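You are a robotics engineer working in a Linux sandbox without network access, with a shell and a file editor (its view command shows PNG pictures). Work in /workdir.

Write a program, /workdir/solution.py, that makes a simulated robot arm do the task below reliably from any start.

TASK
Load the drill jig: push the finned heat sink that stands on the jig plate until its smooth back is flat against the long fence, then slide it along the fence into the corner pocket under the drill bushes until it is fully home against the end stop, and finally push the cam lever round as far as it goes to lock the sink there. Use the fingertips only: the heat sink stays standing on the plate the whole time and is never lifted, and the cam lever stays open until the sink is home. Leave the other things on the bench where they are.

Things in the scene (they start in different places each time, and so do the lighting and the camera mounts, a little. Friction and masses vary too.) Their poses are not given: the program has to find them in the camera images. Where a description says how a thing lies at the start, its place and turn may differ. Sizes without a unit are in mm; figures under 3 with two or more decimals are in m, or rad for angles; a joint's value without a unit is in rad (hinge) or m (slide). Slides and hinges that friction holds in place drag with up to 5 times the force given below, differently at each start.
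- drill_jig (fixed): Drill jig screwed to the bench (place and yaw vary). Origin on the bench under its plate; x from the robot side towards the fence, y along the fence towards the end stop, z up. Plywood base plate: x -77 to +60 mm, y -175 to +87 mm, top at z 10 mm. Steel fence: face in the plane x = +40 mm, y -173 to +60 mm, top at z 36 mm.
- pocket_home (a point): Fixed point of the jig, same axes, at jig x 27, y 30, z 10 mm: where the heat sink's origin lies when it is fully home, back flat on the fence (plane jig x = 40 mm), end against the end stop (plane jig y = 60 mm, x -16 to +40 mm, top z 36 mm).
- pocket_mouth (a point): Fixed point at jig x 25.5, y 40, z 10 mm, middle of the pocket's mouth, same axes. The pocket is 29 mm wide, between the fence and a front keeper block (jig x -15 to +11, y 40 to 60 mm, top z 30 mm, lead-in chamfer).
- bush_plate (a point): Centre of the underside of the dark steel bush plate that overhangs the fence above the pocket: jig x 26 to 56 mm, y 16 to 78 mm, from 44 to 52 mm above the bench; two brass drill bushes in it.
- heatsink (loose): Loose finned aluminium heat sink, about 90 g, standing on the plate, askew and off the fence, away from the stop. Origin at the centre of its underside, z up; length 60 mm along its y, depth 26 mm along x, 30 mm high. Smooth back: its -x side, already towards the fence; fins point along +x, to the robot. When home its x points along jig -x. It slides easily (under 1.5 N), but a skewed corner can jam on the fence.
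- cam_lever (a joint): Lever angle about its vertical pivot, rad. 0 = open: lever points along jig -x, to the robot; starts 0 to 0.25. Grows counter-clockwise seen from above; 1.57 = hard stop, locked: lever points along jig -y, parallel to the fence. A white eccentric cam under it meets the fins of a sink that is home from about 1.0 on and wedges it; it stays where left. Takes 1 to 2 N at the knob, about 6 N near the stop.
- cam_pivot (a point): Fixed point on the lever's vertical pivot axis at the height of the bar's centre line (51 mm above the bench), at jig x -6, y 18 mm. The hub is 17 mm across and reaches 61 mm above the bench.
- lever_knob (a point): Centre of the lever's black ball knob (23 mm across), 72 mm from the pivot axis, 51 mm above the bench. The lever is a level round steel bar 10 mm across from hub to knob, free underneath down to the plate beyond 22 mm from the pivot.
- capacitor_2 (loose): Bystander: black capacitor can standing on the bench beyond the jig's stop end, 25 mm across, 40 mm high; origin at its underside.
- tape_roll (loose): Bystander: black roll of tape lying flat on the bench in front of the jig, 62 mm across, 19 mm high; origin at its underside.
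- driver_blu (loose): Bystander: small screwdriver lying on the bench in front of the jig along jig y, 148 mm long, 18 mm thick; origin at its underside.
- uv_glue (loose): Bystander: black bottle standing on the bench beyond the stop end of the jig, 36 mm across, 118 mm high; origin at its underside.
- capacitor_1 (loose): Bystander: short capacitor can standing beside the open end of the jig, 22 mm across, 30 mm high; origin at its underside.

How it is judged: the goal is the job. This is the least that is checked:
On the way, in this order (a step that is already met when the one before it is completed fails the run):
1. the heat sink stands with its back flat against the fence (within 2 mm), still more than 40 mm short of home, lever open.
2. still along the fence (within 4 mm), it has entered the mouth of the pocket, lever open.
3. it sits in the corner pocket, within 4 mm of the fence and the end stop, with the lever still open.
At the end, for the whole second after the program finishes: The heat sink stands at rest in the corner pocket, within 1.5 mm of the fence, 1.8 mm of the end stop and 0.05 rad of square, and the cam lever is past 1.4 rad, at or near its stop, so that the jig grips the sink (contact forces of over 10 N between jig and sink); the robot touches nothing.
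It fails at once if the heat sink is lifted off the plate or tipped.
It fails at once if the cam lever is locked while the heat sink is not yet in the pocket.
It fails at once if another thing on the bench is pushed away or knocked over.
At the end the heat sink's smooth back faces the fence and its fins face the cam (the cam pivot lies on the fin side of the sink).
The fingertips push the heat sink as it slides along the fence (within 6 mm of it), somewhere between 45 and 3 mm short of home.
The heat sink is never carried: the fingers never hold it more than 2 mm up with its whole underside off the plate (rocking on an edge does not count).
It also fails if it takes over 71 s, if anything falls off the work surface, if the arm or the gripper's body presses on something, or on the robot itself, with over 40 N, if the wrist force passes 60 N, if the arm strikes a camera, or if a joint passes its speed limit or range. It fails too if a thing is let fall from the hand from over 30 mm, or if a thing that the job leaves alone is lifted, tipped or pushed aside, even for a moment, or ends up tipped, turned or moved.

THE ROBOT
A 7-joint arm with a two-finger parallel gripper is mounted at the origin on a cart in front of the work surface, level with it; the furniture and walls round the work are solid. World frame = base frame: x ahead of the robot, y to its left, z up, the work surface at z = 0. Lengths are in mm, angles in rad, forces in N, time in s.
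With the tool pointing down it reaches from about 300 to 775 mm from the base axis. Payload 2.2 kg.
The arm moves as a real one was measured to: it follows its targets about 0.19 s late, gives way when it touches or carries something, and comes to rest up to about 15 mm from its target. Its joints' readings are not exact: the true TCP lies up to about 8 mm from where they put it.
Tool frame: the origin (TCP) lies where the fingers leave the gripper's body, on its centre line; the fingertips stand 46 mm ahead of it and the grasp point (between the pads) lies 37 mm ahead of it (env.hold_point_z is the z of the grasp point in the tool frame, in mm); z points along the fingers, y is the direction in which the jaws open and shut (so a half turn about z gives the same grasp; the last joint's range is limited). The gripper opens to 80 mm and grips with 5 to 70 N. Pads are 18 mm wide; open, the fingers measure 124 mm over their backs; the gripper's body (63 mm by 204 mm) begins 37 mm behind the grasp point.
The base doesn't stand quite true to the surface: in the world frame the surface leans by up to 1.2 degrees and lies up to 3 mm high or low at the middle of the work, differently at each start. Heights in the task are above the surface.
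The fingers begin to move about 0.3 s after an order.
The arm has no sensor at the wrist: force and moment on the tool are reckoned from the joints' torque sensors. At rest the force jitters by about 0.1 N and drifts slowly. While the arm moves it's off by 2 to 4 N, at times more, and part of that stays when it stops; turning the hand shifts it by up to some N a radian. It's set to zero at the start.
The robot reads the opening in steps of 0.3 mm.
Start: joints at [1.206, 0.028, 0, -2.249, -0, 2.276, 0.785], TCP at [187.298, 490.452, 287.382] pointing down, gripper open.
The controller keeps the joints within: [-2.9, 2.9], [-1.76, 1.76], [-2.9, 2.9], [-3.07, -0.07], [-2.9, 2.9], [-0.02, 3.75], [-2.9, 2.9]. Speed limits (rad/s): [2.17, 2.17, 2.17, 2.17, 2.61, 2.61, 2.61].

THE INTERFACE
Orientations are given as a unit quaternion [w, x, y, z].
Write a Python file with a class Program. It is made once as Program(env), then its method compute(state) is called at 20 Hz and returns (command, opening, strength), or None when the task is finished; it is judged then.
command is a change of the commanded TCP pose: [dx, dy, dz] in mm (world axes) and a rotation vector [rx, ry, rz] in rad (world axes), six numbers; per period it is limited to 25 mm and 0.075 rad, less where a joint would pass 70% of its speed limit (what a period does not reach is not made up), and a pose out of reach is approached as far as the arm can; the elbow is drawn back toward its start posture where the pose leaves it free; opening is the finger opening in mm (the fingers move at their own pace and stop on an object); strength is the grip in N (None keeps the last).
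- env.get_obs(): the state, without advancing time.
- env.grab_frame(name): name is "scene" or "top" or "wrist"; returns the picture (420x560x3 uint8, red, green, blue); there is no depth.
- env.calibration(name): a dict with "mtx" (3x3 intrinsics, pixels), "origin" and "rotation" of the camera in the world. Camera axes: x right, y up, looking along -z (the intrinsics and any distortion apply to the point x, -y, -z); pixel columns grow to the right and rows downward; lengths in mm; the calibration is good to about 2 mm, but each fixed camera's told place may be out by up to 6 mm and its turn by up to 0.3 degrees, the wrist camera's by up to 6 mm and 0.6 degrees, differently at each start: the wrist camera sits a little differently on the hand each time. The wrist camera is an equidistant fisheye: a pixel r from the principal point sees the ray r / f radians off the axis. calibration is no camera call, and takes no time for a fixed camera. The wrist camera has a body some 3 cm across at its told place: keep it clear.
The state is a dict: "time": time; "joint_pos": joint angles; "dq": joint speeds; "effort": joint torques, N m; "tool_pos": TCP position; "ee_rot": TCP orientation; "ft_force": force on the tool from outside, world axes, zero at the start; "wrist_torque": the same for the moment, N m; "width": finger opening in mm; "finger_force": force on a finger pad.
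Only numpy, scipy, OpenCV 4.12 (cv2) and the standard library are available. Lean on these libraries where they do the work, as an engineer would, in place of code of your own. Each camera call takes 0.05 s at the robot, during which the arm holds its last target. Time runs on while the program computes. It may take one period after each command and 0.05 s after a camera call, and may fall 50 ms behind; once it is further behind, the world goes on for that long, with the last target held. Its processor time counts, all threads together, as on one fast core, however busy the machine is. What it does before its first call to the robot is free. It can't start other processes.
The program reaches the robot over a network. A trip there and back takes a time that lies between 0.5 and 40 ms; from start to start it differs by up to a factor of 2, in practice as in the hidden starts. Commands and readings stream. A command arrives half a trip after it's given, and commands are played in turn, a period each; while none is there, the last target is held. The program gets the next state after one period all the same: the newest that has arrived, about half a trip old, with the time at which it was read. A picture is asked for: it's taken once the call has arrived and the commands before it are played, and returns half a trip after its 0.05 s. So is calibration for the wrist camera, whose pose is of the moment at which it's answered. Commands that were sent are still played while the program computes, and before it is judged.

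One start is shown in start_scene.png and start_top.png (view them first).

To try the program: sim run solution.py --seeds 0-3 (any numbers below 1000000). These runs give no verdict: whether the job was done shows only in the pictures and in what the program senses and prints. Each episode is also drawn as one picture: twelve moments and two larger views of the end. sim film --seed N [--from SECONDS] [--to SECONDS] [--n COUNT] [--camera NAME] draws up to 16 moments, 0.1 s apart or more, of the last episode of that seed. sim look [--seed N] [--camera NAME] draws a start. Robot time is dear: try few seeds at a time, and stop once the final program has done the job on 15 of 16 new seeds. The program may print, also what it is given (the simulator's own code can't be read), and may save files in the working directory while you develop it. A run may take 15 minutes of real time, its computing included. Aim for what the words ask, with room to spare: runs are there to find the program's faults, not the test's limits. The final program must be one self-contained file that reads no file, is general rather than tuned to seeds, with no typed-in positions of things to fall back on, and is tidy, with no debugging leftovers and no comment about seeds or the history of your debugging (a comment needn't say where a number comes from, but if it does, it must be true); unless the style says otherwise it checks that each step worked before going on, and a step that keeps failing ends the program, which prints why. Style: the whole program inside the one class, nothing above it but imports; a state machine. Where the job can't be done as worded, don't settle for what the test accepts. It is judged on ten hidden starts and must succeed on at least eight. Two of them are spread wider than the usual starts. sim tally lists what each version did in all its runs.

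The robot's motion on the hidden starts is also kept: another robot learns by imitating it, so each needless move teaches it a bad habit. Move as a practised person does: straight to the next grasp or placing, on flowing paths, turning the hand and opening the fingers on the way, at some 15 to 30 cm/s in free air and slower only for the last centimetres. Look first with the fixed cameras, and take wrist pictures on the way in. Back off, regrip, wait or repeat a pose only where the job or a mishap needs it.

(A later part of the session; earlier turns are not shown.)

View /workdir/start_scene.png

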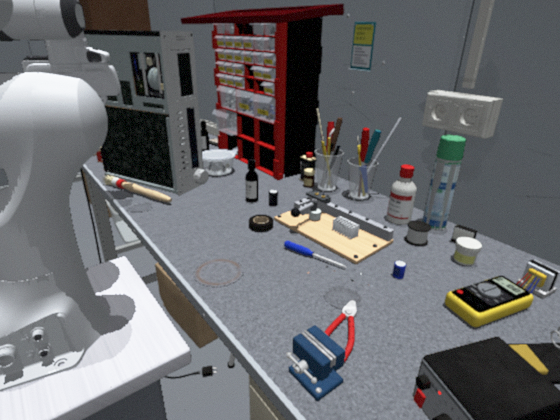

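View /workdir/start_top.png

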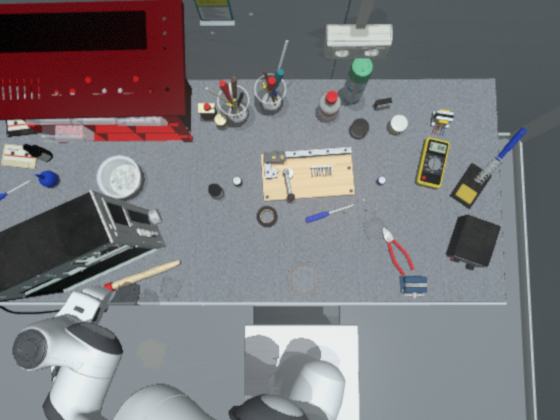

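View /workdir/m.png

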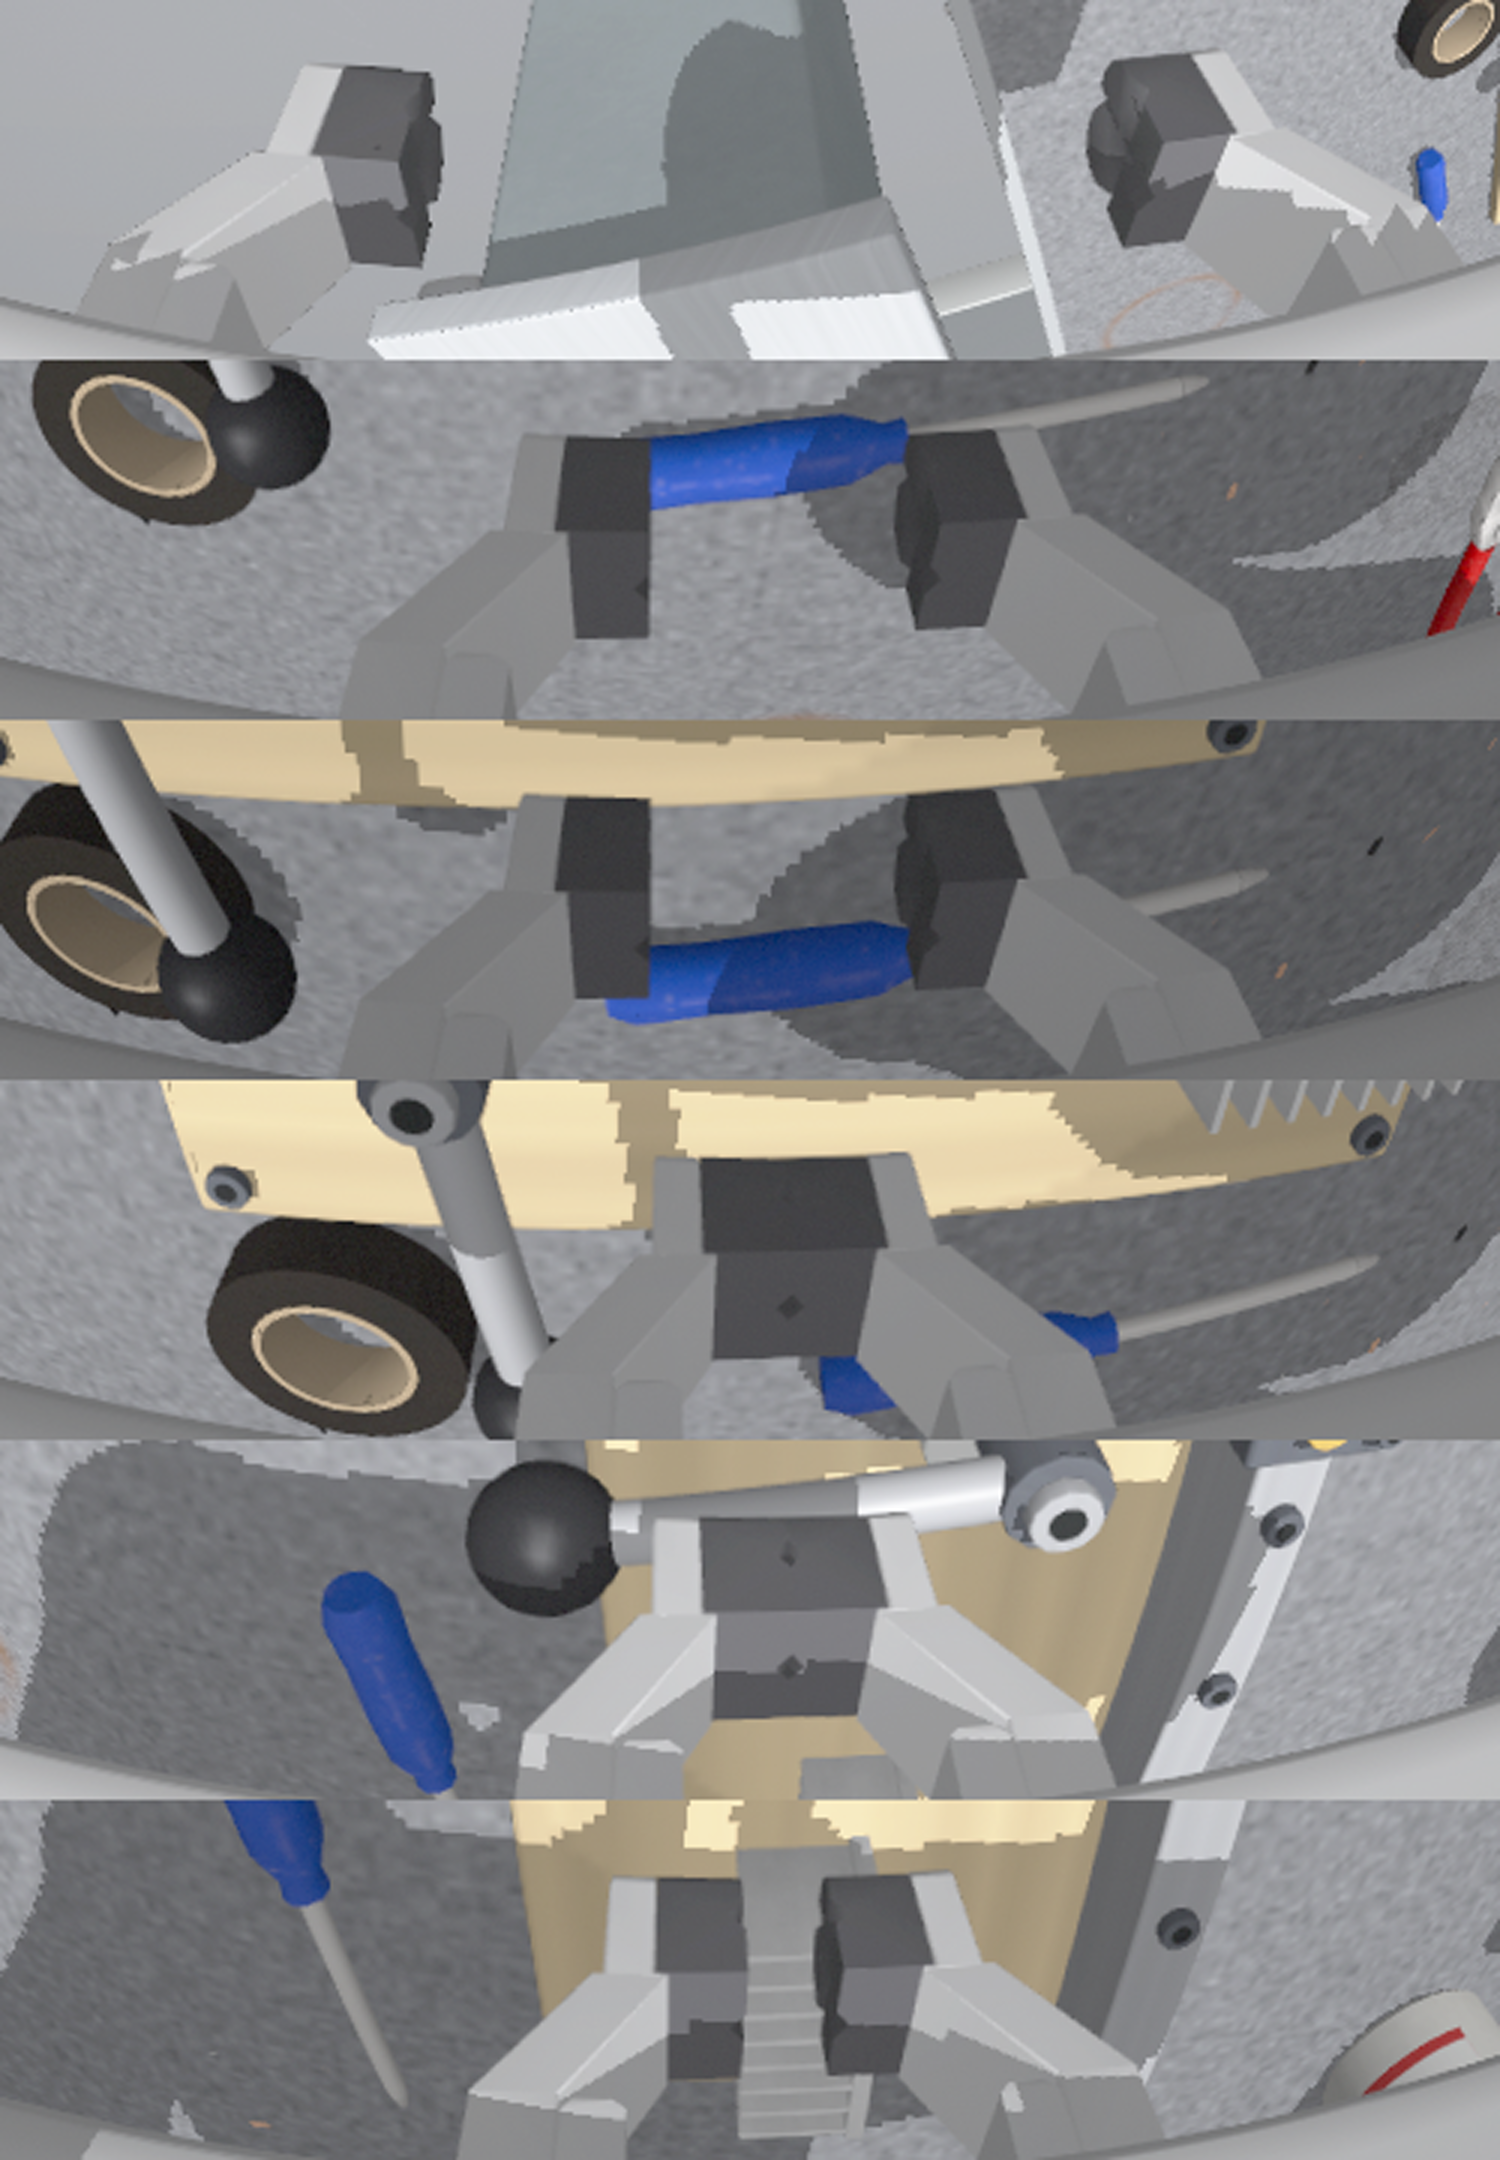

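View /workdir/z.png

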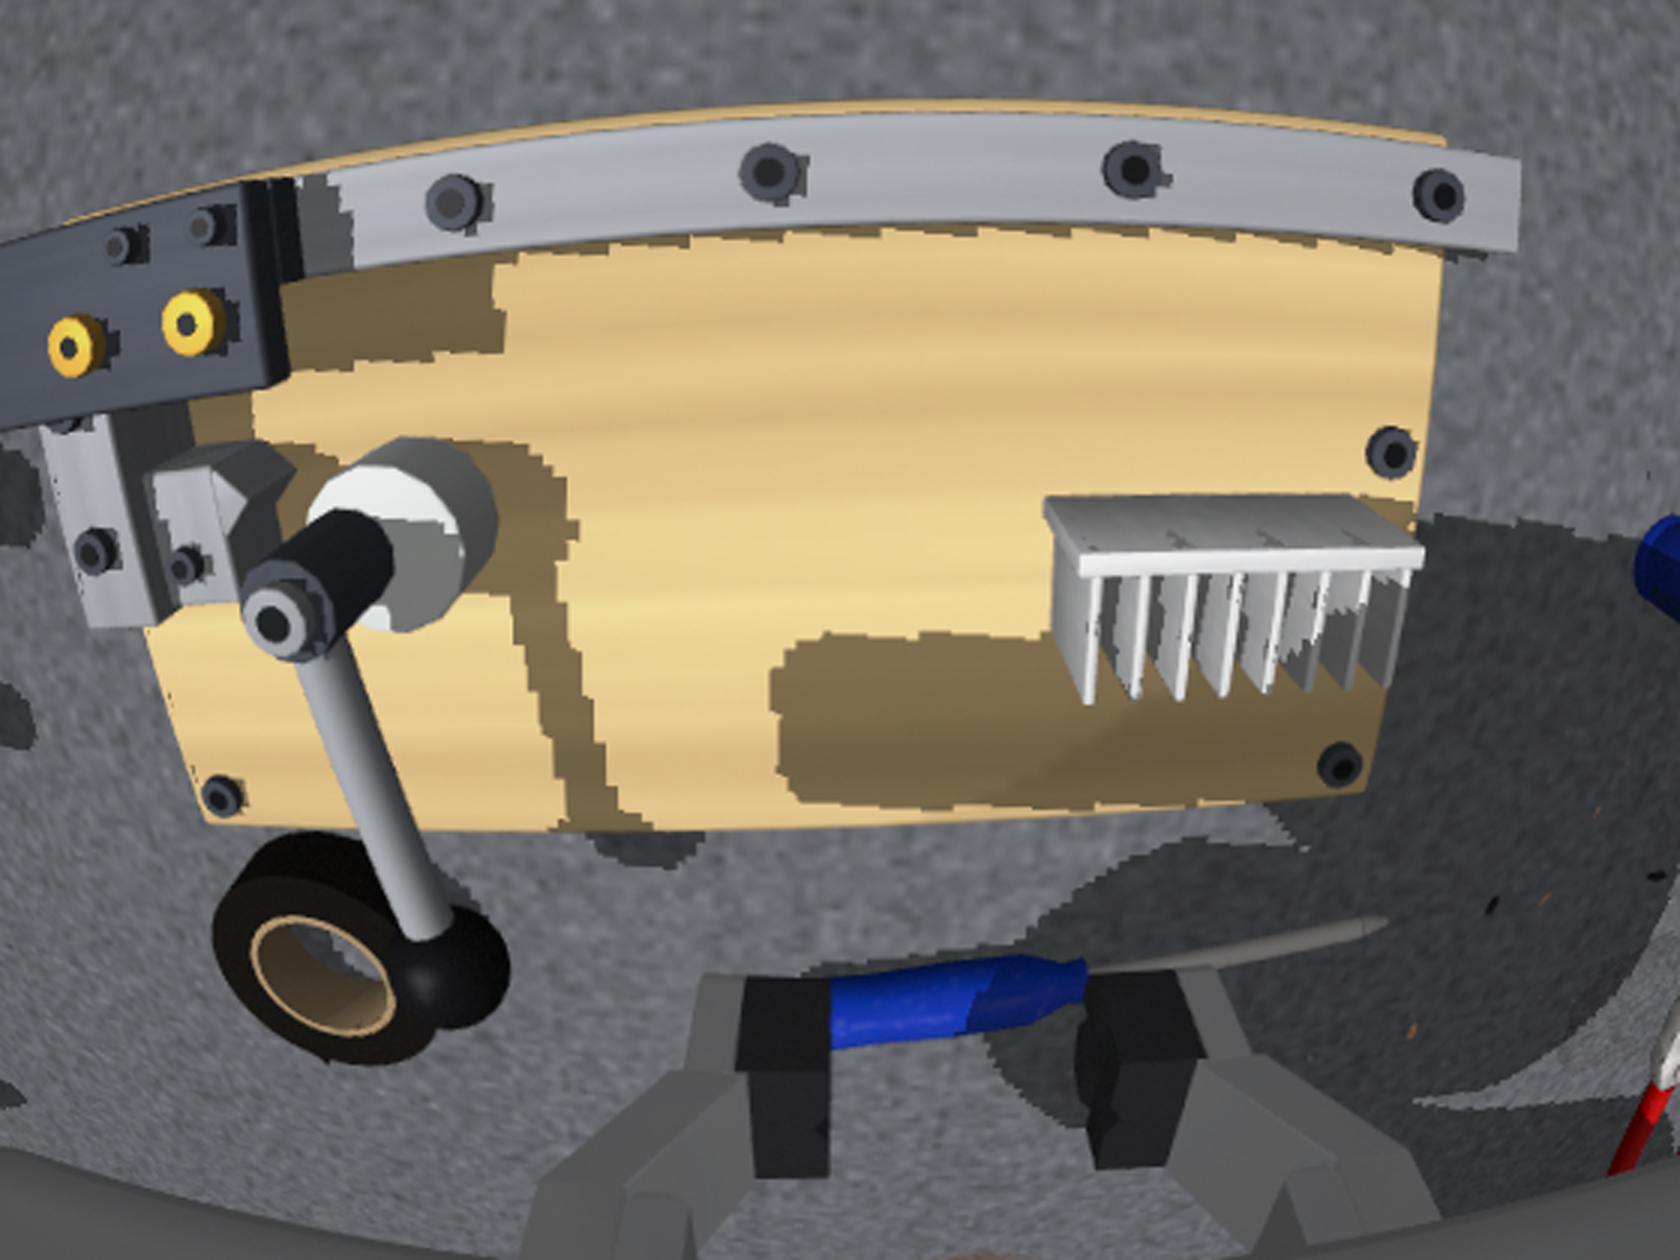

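```bash
cd /workdir; cat > lib.py <<'E'
import pickle,cv2,numpy as np
from scipy.spatial.transform import Rotation as Rot
from scipy.optimize import least_squares
np.set_printoptions(precision=2,suppress=True,linewidth=200)
def Q(q): return Rot.from_quat(np.roll(q,-1))
def T(R,p):
    M=np.eye(4); M[:3,:3]=R.as_matrix(); M[:3,3]=p; return M
def X(v): return T(Rot.from_rotvec(v[3:6]),v[:3])
inv=np.linalg.inv
K=np.array([[353.75645452,0,280.78592382],[0,353.75645452,207.85040509],[0,0,1]])
def proj(M,P):
    c=np.asarray(P,float)@M[:3,:3].T+M[:3,3]; r=np.hypot(c[:,0],c[:,1]); k=K[0,0]*np.arctan2(r,-c[:,2])/r
    return np.c_[K[0,2]+k*c[:,0],K[1,2]-k*c[:,1]]
E
cat > ba.py <<'E'
from lib import *
D=pickle.load(open('d/h567.pkl','rb'))
o,a=D['jig']; J=T(Rot.from_euler('z',a),o)
M=[inv(T(Q(c['rotation']),c['origin']))@J for im,c,ob,_ in D['im']]
px=np.array([(207,823),(1366,791),(1443,136),(1518,251)])/3-.33
P=np.array([(-77,87,10),(-77,-175,10),(60,-175,10),(40,-173,36)])
r=least_squares(lambda v:np.r_[(proj(M[2]@X(v),P)-px).ravel(),v[3:]*30],np.zeros(6)); print(r.x,r.fun)
L=dict(f1=(452,203,38),f2=(768,172,38),f3=(1134,170,38),f4=(1443,196,38),p1=(218,797,12),p2=(1394,455,12),p3=(1343,767,12),b1=(68,348,55),b2=(186,324,55),hub=(272,622,63),stop=(92,553,38),keep=(183,566,32),s1=(118,245,54),s2=(202,227,54))
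M=[m@X(r.x) for m in M]
LP={}
for k,(u,v,z) in L.items():
    s=least_squares(lambda p:proj(M[2],[[*p,z]])[0]-(np.array([u,v])/3-.33),[0,0]); LP[k]=np.r_[s.x,z]; print(k,LP[k])
ims=[]
for i in range(1,8):
    im=cv2.resize(D['im'][i][0],None,fx=1,fy=1).copy()
    for p in proj(M[i],list(LP.values())): cv2.circle(im,tuple(np.int32(p*16)),24,(255,0,0),-1,cv2.LINE_AA,4)
    ims.append(im)
ims+=ims[:2]
cv2.imwrite('m.png',np.vstack([np.hstack(ims[i*3:i*3+3]) for i in range(3)])[...,::-1])
pickle.dump((M,LP),open('ba0.pkl','wb'))
E
python3 ba.py; for s in 11 12 13 14 15 16 17 18 19 20 21 22; do sim look --seed $s --camera wrist; done; python3 -c "
import cv2,numpy as np
ims=[cv2.imread('pics/look_%d.png'%i)[280:] for i in range(11,23)]
cv2.imwrite('z.png',cv2.resize(np.vstack([np.hstack(ims[i*2:i*2+2]) for i in range(6)]),None,fx=1.5,fy=1.5))"
```

View /workdir/m.png

View /workdir/z.png

```text
[-2.31 -7.21  1.42  0.01 -0.    0.02] [-0.27  0.04  0.43 -0.15  1.33 -0.08 -1.45  0.2   0.2  -0.07  0.69]
f1 [46.82 -6.92 38.  ]
f2 [ 47.11 -52.9   38.  ]
f3 [  47.29 -104.67   38.  ]
f4 [  47.52 -156.68   38.  ]
p1 [-68.5   79.31  12.  ]
p2 [  -1.39 -166.44   12.  ]
p3 [ -69.05 -166.17   12.  ]
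b1 [35.54 53.93 55.  ]
b2 [35.66 30.36 55.  ]
hub [-7.15 19.75 63.  ]
stop [-2.19 72.52 38.  ]
keep [-7.86 56.34 32.  ]
s1 [49.15 41.88 54.  ]
s2 [48.99 26.18 54.  ]
picture: /workdir/pics/look_11.png
picture: /workdir/pics/look_12.png
picture: /workdir/pics/look_13.png
picture: /workdir/pics/look_14.png
picture: /workdir/pics/look_15.png
picture: /workdir/pics/look_16.png
picture: /workdir/pics/look_17.png
picture: /workdir/pics/look_18.png
picture: /workdir/pics/look_19.png
picture: /workdir/pics/look_20.png
picture: /workdir/pics/look_21.png
picture: /workdir/pics/look_22.png
```

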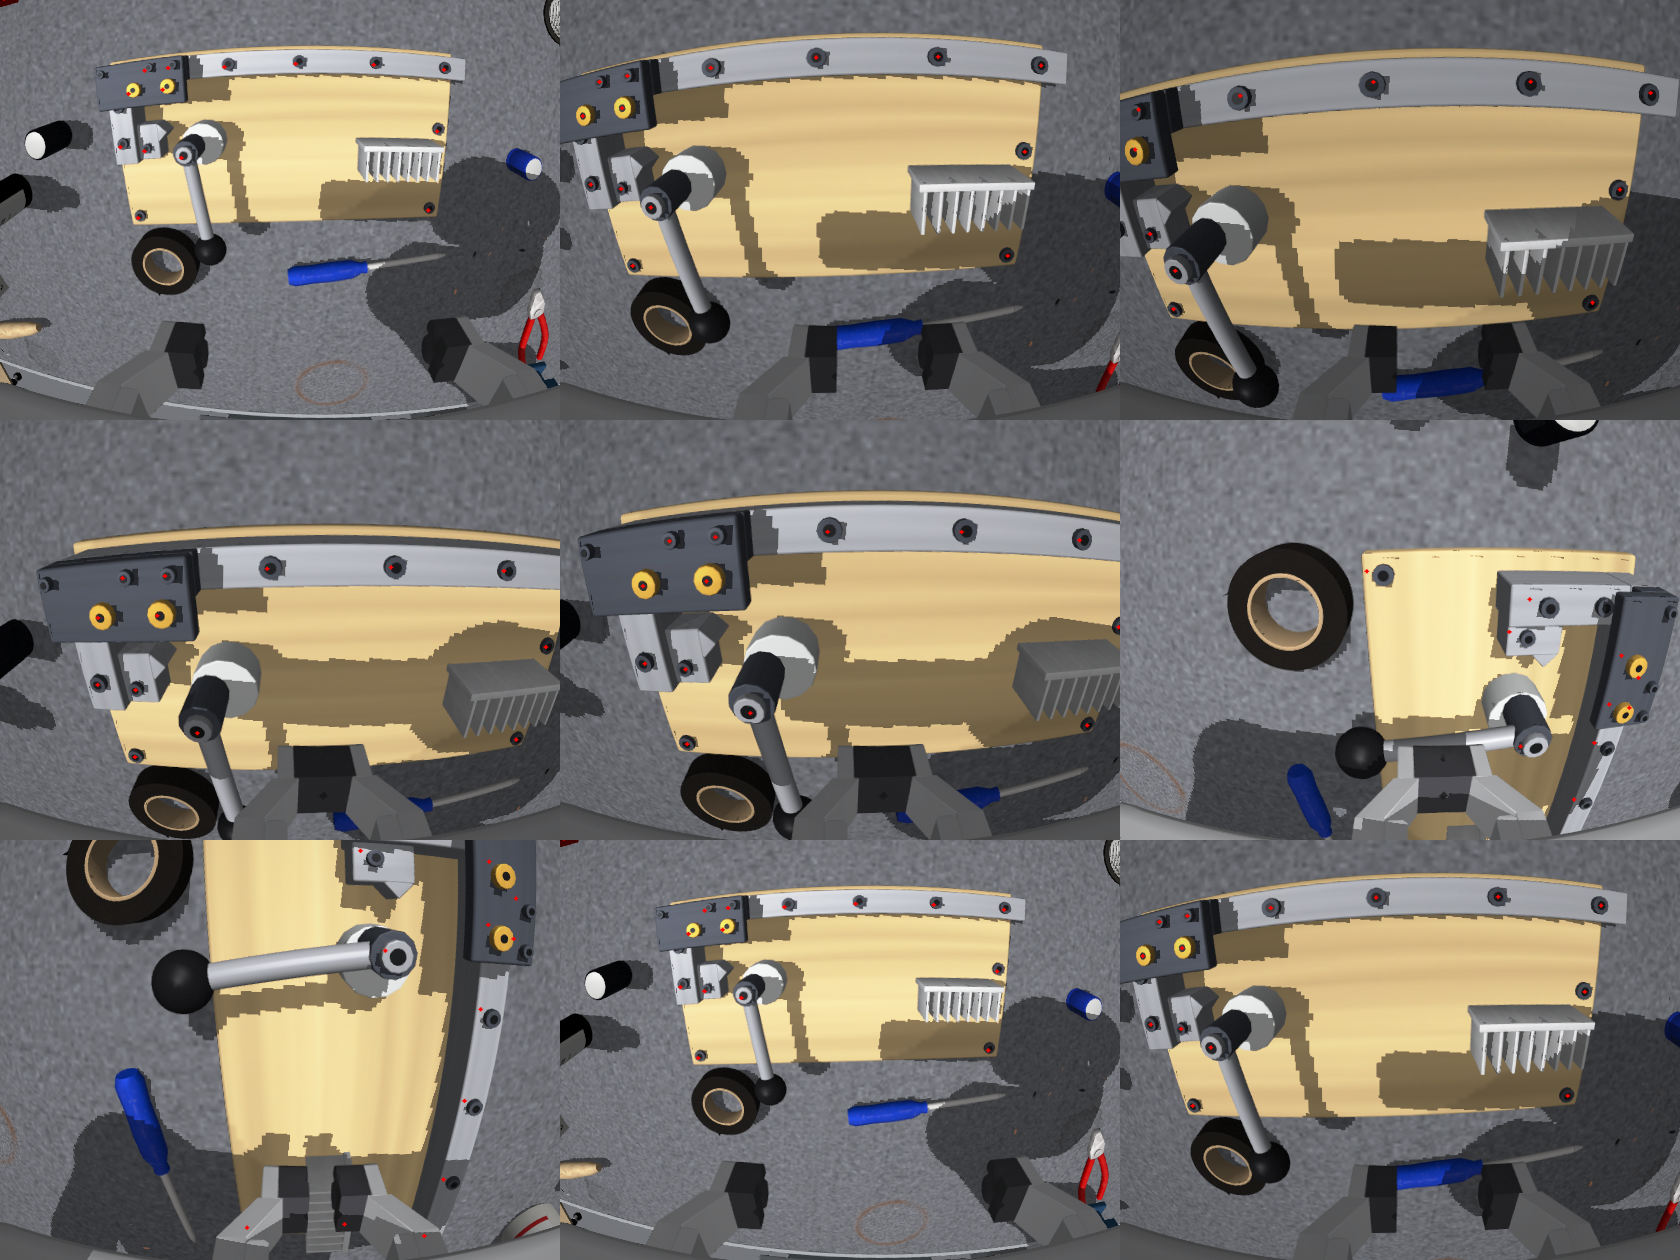

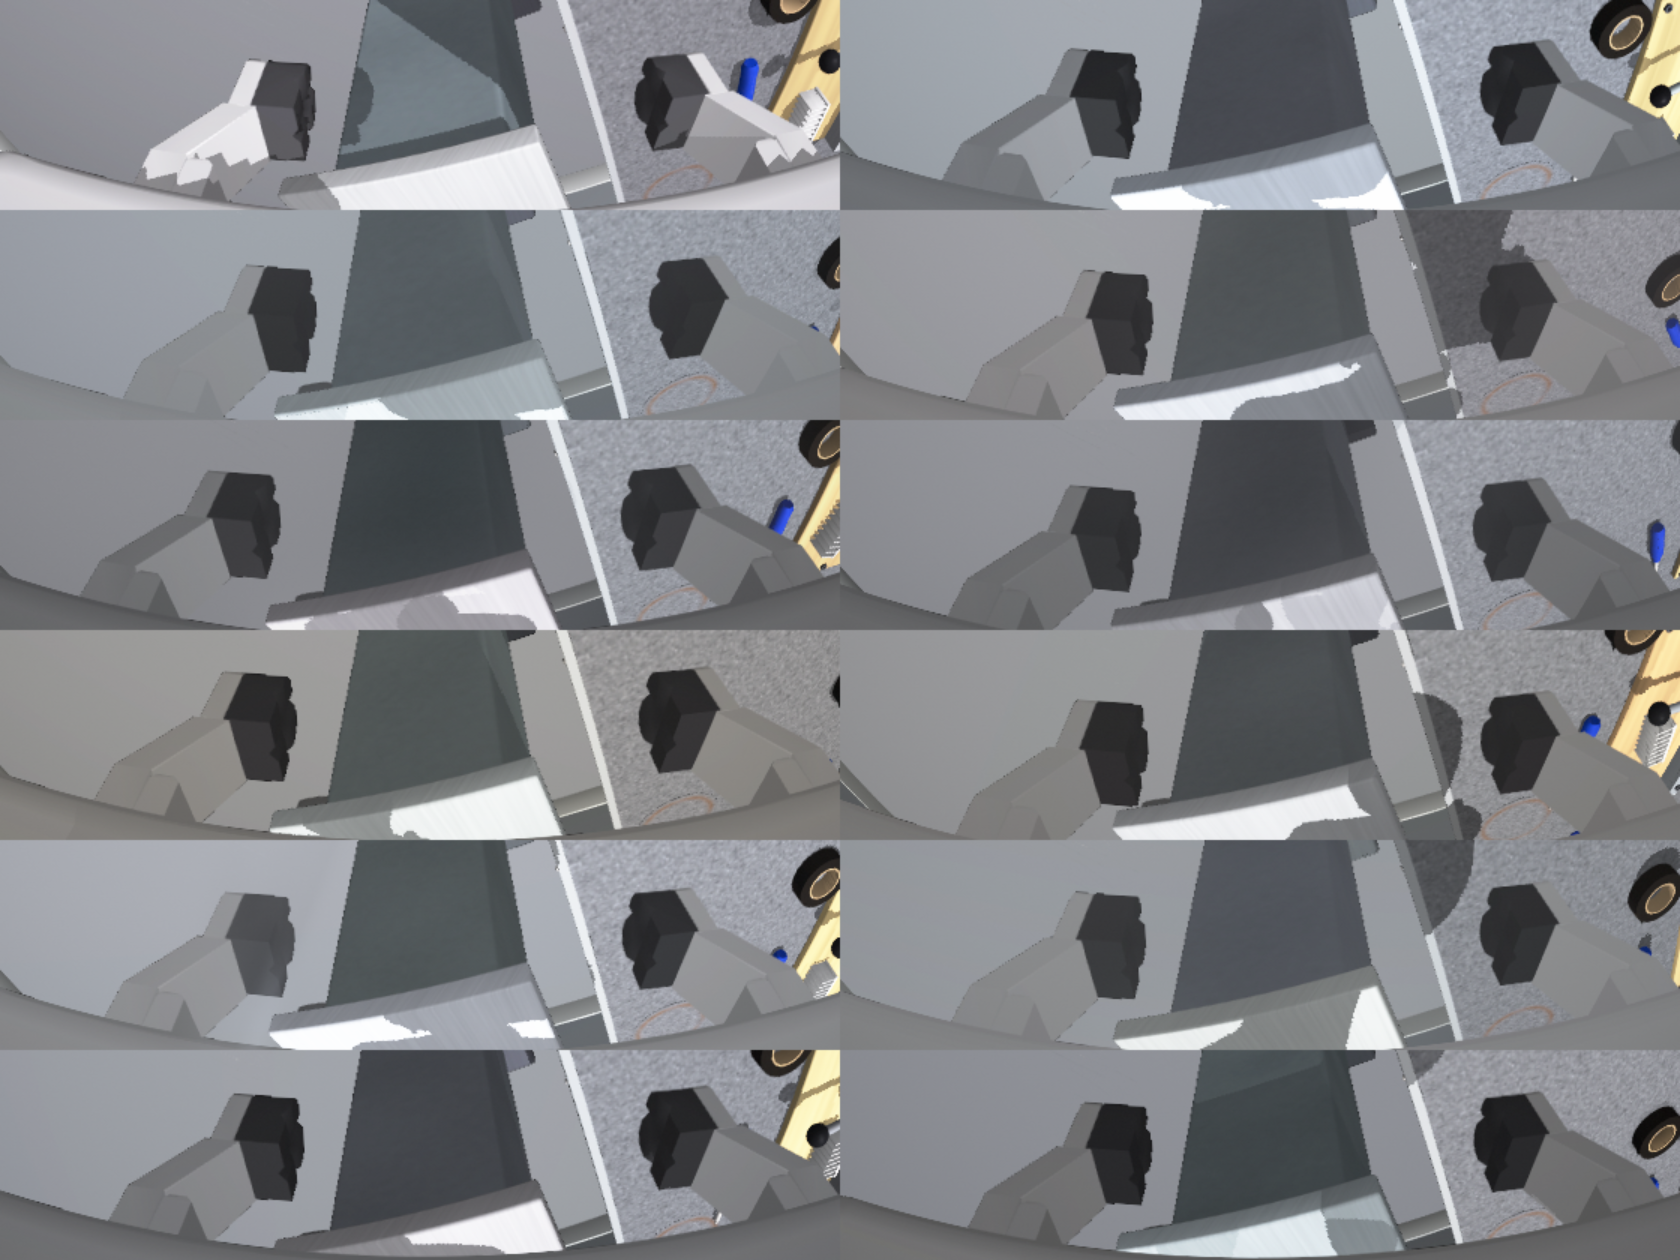

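```bash
cd /workdir; cat >> lib.py <<'E'
DH=[(0,333,0),(0,0,-1),(0,316,1),(82.5,0,1),(-82.5,384,-1),(0,0,1),(88,0,1)]
def fk(q,L=107+66):
    M=np.eye(4); ax=[];o=[]
    for (a,d,s),t in zip(DH,q):
        ca,sa=(1,0) if s==0 else (0,s); c,n=np.cos(t),np.sin(t)
        M=M@np.array([[c,-n,0,a],[n*ca,c*ca,-sa,-sa*d],[n*sa,c*sa,ca,ca*d],[0,0,0,1]]); ax.append(M[:3,2]);o.append(M[:3,3])
    M=M@T(Rot.from_euler('z',-np.pi/4),[0,0,L]); ax=np.array(ax)
    return M,np.vstack([np.cross(ax,M[:3,3]-np.array(o)).T,ax.T])
E
cat > idn.py <<'E'
from lib import *
import matplotlib; matplotlib.use('Agg'); import matplotlib.pyplot as plt
D=pickle.load(open('d/h567.pkl','rb'))
L=D['log']; st=L[0][0]; print(fk(st['joint_pos'])[0],st['tool_pos'],Q(st['ee_rot']).as_matrix())
t=np.array([l[0]['time'] for l in L]); q=np.array([l[0]['joint_pos'] for l in L]); dq=np.array([l[0]['dq'] for l in L])
qc=[]
for i,(st,p,r) in enumerate(L):
    _,p,r=L[max(i-1,0)]
    x=st['joint_pos'].copy()
    for k in range(4):
        M,J=fk(x); off=st['tool_pos']-fk(st['joint_pos'])[0][:3,3]
        e=np.r_[p-off-M[:3,3],(Rot.from_quat(r)*Rot.from_matrix(M[:3,:3]).inv()).as_rotvec()]
        x+=np.linalg.pinv(J)@e
    qc.append(x)
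e=np.array(qc)-q
f,a=plt.subplots(7,2,figsize=(18,16))
for j in range(7):
    a[j,0].plot(t,e[:,j]-.17*dq[:,j],t,dq[:,j]*.05); a[j,0].grid(); a[j,1].plot(dq[:,j],e[:,j]-.17*dq[:,j],'.-'); a[j,1].grid()
plt.tight_layout();plt.savefig('m.png',dpi=90)
E
python3 idn.py
```

View /workdir/m.png

```text
Traceback (most recent call last):
  File "/workdir/idn.py", line 2, in <module>
    import matplotlib; matplotlib.use('Agg'); import matplotlib.pyplot as plt
    ^^^^^^^^^^^^^^^^^
ModuleNotFoundError: No module named 'matplotlib'
```

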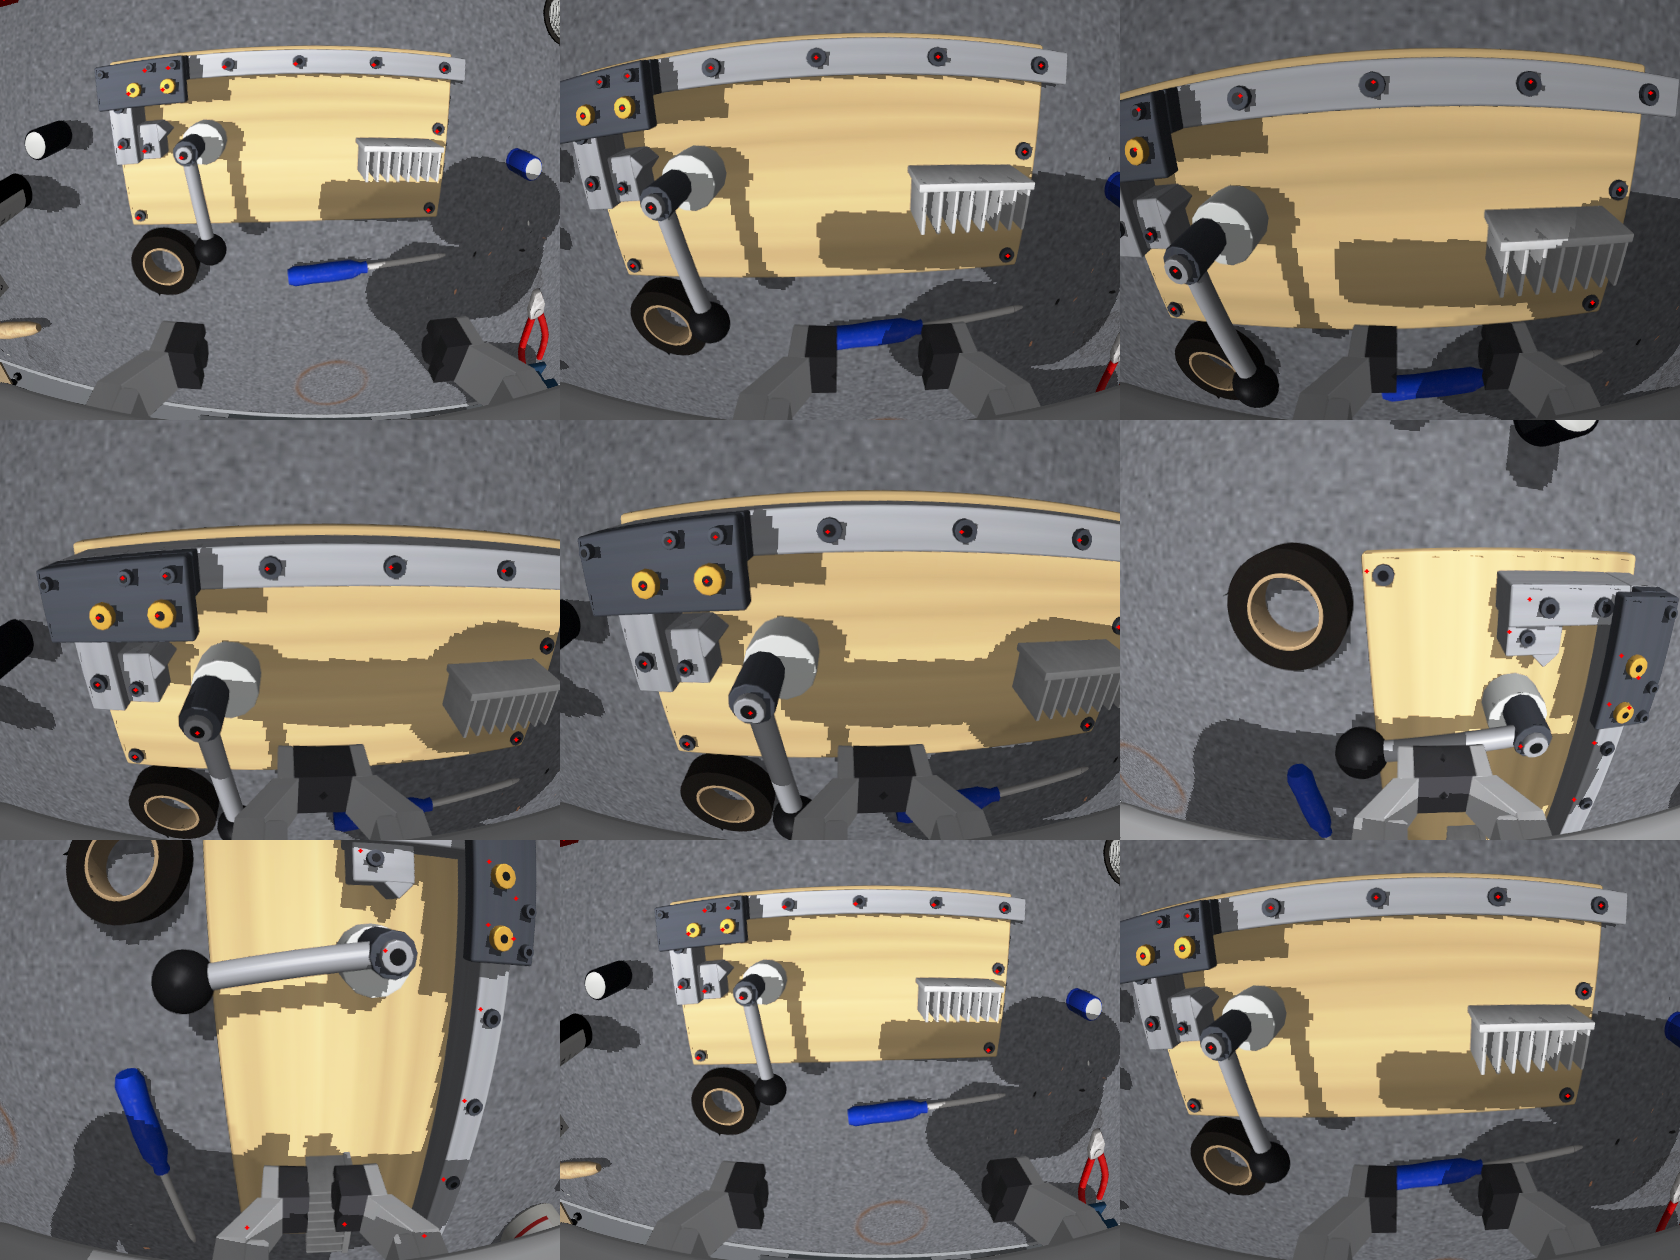

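```bash
cd /workdir; cat >> lib.py <<'E'
def plot(t,rows,name='m.png',h=170,w=1600):
    out=[]
    for lab,Y in rows:
        Y=np.asarray(Y,float).reshape(len(t),-1); im=np.full((h,w,3),255,np.uint8); lo,hi=np.nanmin(Y),np.nanmax(Y)+1e-9
        x=(t-t[0])/(t[-1]-t[0])*(w-1); f=lambda y:(h-5-(y-lo)/(hi-lo)*(h-10))
        for s in range(int(t[0])+1,int(t[-1])+1):
            u=int((s-t[0])/(t[-1]-t[0])*(w-1)); cv2.line(im,(u,0),(u,h),(225,)*3); cv2.putText(im,str(s),(u,h-3),0,.35,(90,)*3)
        cv2.line(im,(0,int(f(0))),(w,int(f(0))),(150,)*3)
        for y,c in zip(Y.T,[(0,0,255),(0,160,0),(255,0,0),(0,0,0),(200,0,200)]): cv2.polylines(im,[np.int32(np.c_[x,f(y)])],False,c,1,cv2.LINE_AA)
        cv2.putText(im,'%s [%.3g, %.3g]'%(lab,lo,hi),(3,14),0,.5,(0,0,0)); im[-1]=0; out.append(im)
    cv2.imwrite(name,np.vstack(out))
E
sed -i '/matplotlib/d; /^f,a=/,$d' idn.py; cat >> idn.py <<'E'
ddq=np.gradient(dq,t,axis=0)
rows=[]
for j in range(7):
    m=abs(dq[:,j])>.01
    A=np.c_[dq[:,j],np.sign(dq[:,j]),ddq[:,j],np.ones(len(t))]
    c=np.linalg.lstsq(A[m],e[m,j],rcond=None)[0]; print(j,c*1000,np.std(A[m]@c-e[m,j])*1000)
    rows.append(('j%d'%j,np.c_[e[:,j]-c[0]*dq[:,j]-c[2]*ddq[:,j],np.clip(dq[:,j]*.1,-.01,.01)]))
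plot(t,rows)
E
python3 idn.py
```

View /workdir/m.png

```text
[[  0.36   0.93  -0.   187.25]
 [  0.93  -0.36  -0.01 490.31]
 [ -0.01  -0.    -1.   284.4 ]
 [  0.     0.     0.     1.  ]] [187.25 490.31 284.4 ] [[ 0.36  0.93 -0.  ]
 [ 0.93 -0.36 -0.01]
 [-0.01 -0.   -1.  ]]
0 [135.62   3.17  19.44  -1.76] 10.693764990705981
1 [207.96  19.61  26.   -14.93] 5.57560058441673
2 [255.34  -7.48  -4.74   0.16] 10.32602803384191
3 [234.84  16.19  23.11  -4.61] 6.415833815212816
4 [285.75   6.12  -1.05   0.99] 12.00503281684641
5 [179.07  21.54  19.45 -11.87] 4.490732223394034
6 [193.19  14.06  18.36  -1.16] 9.543220606694995
```

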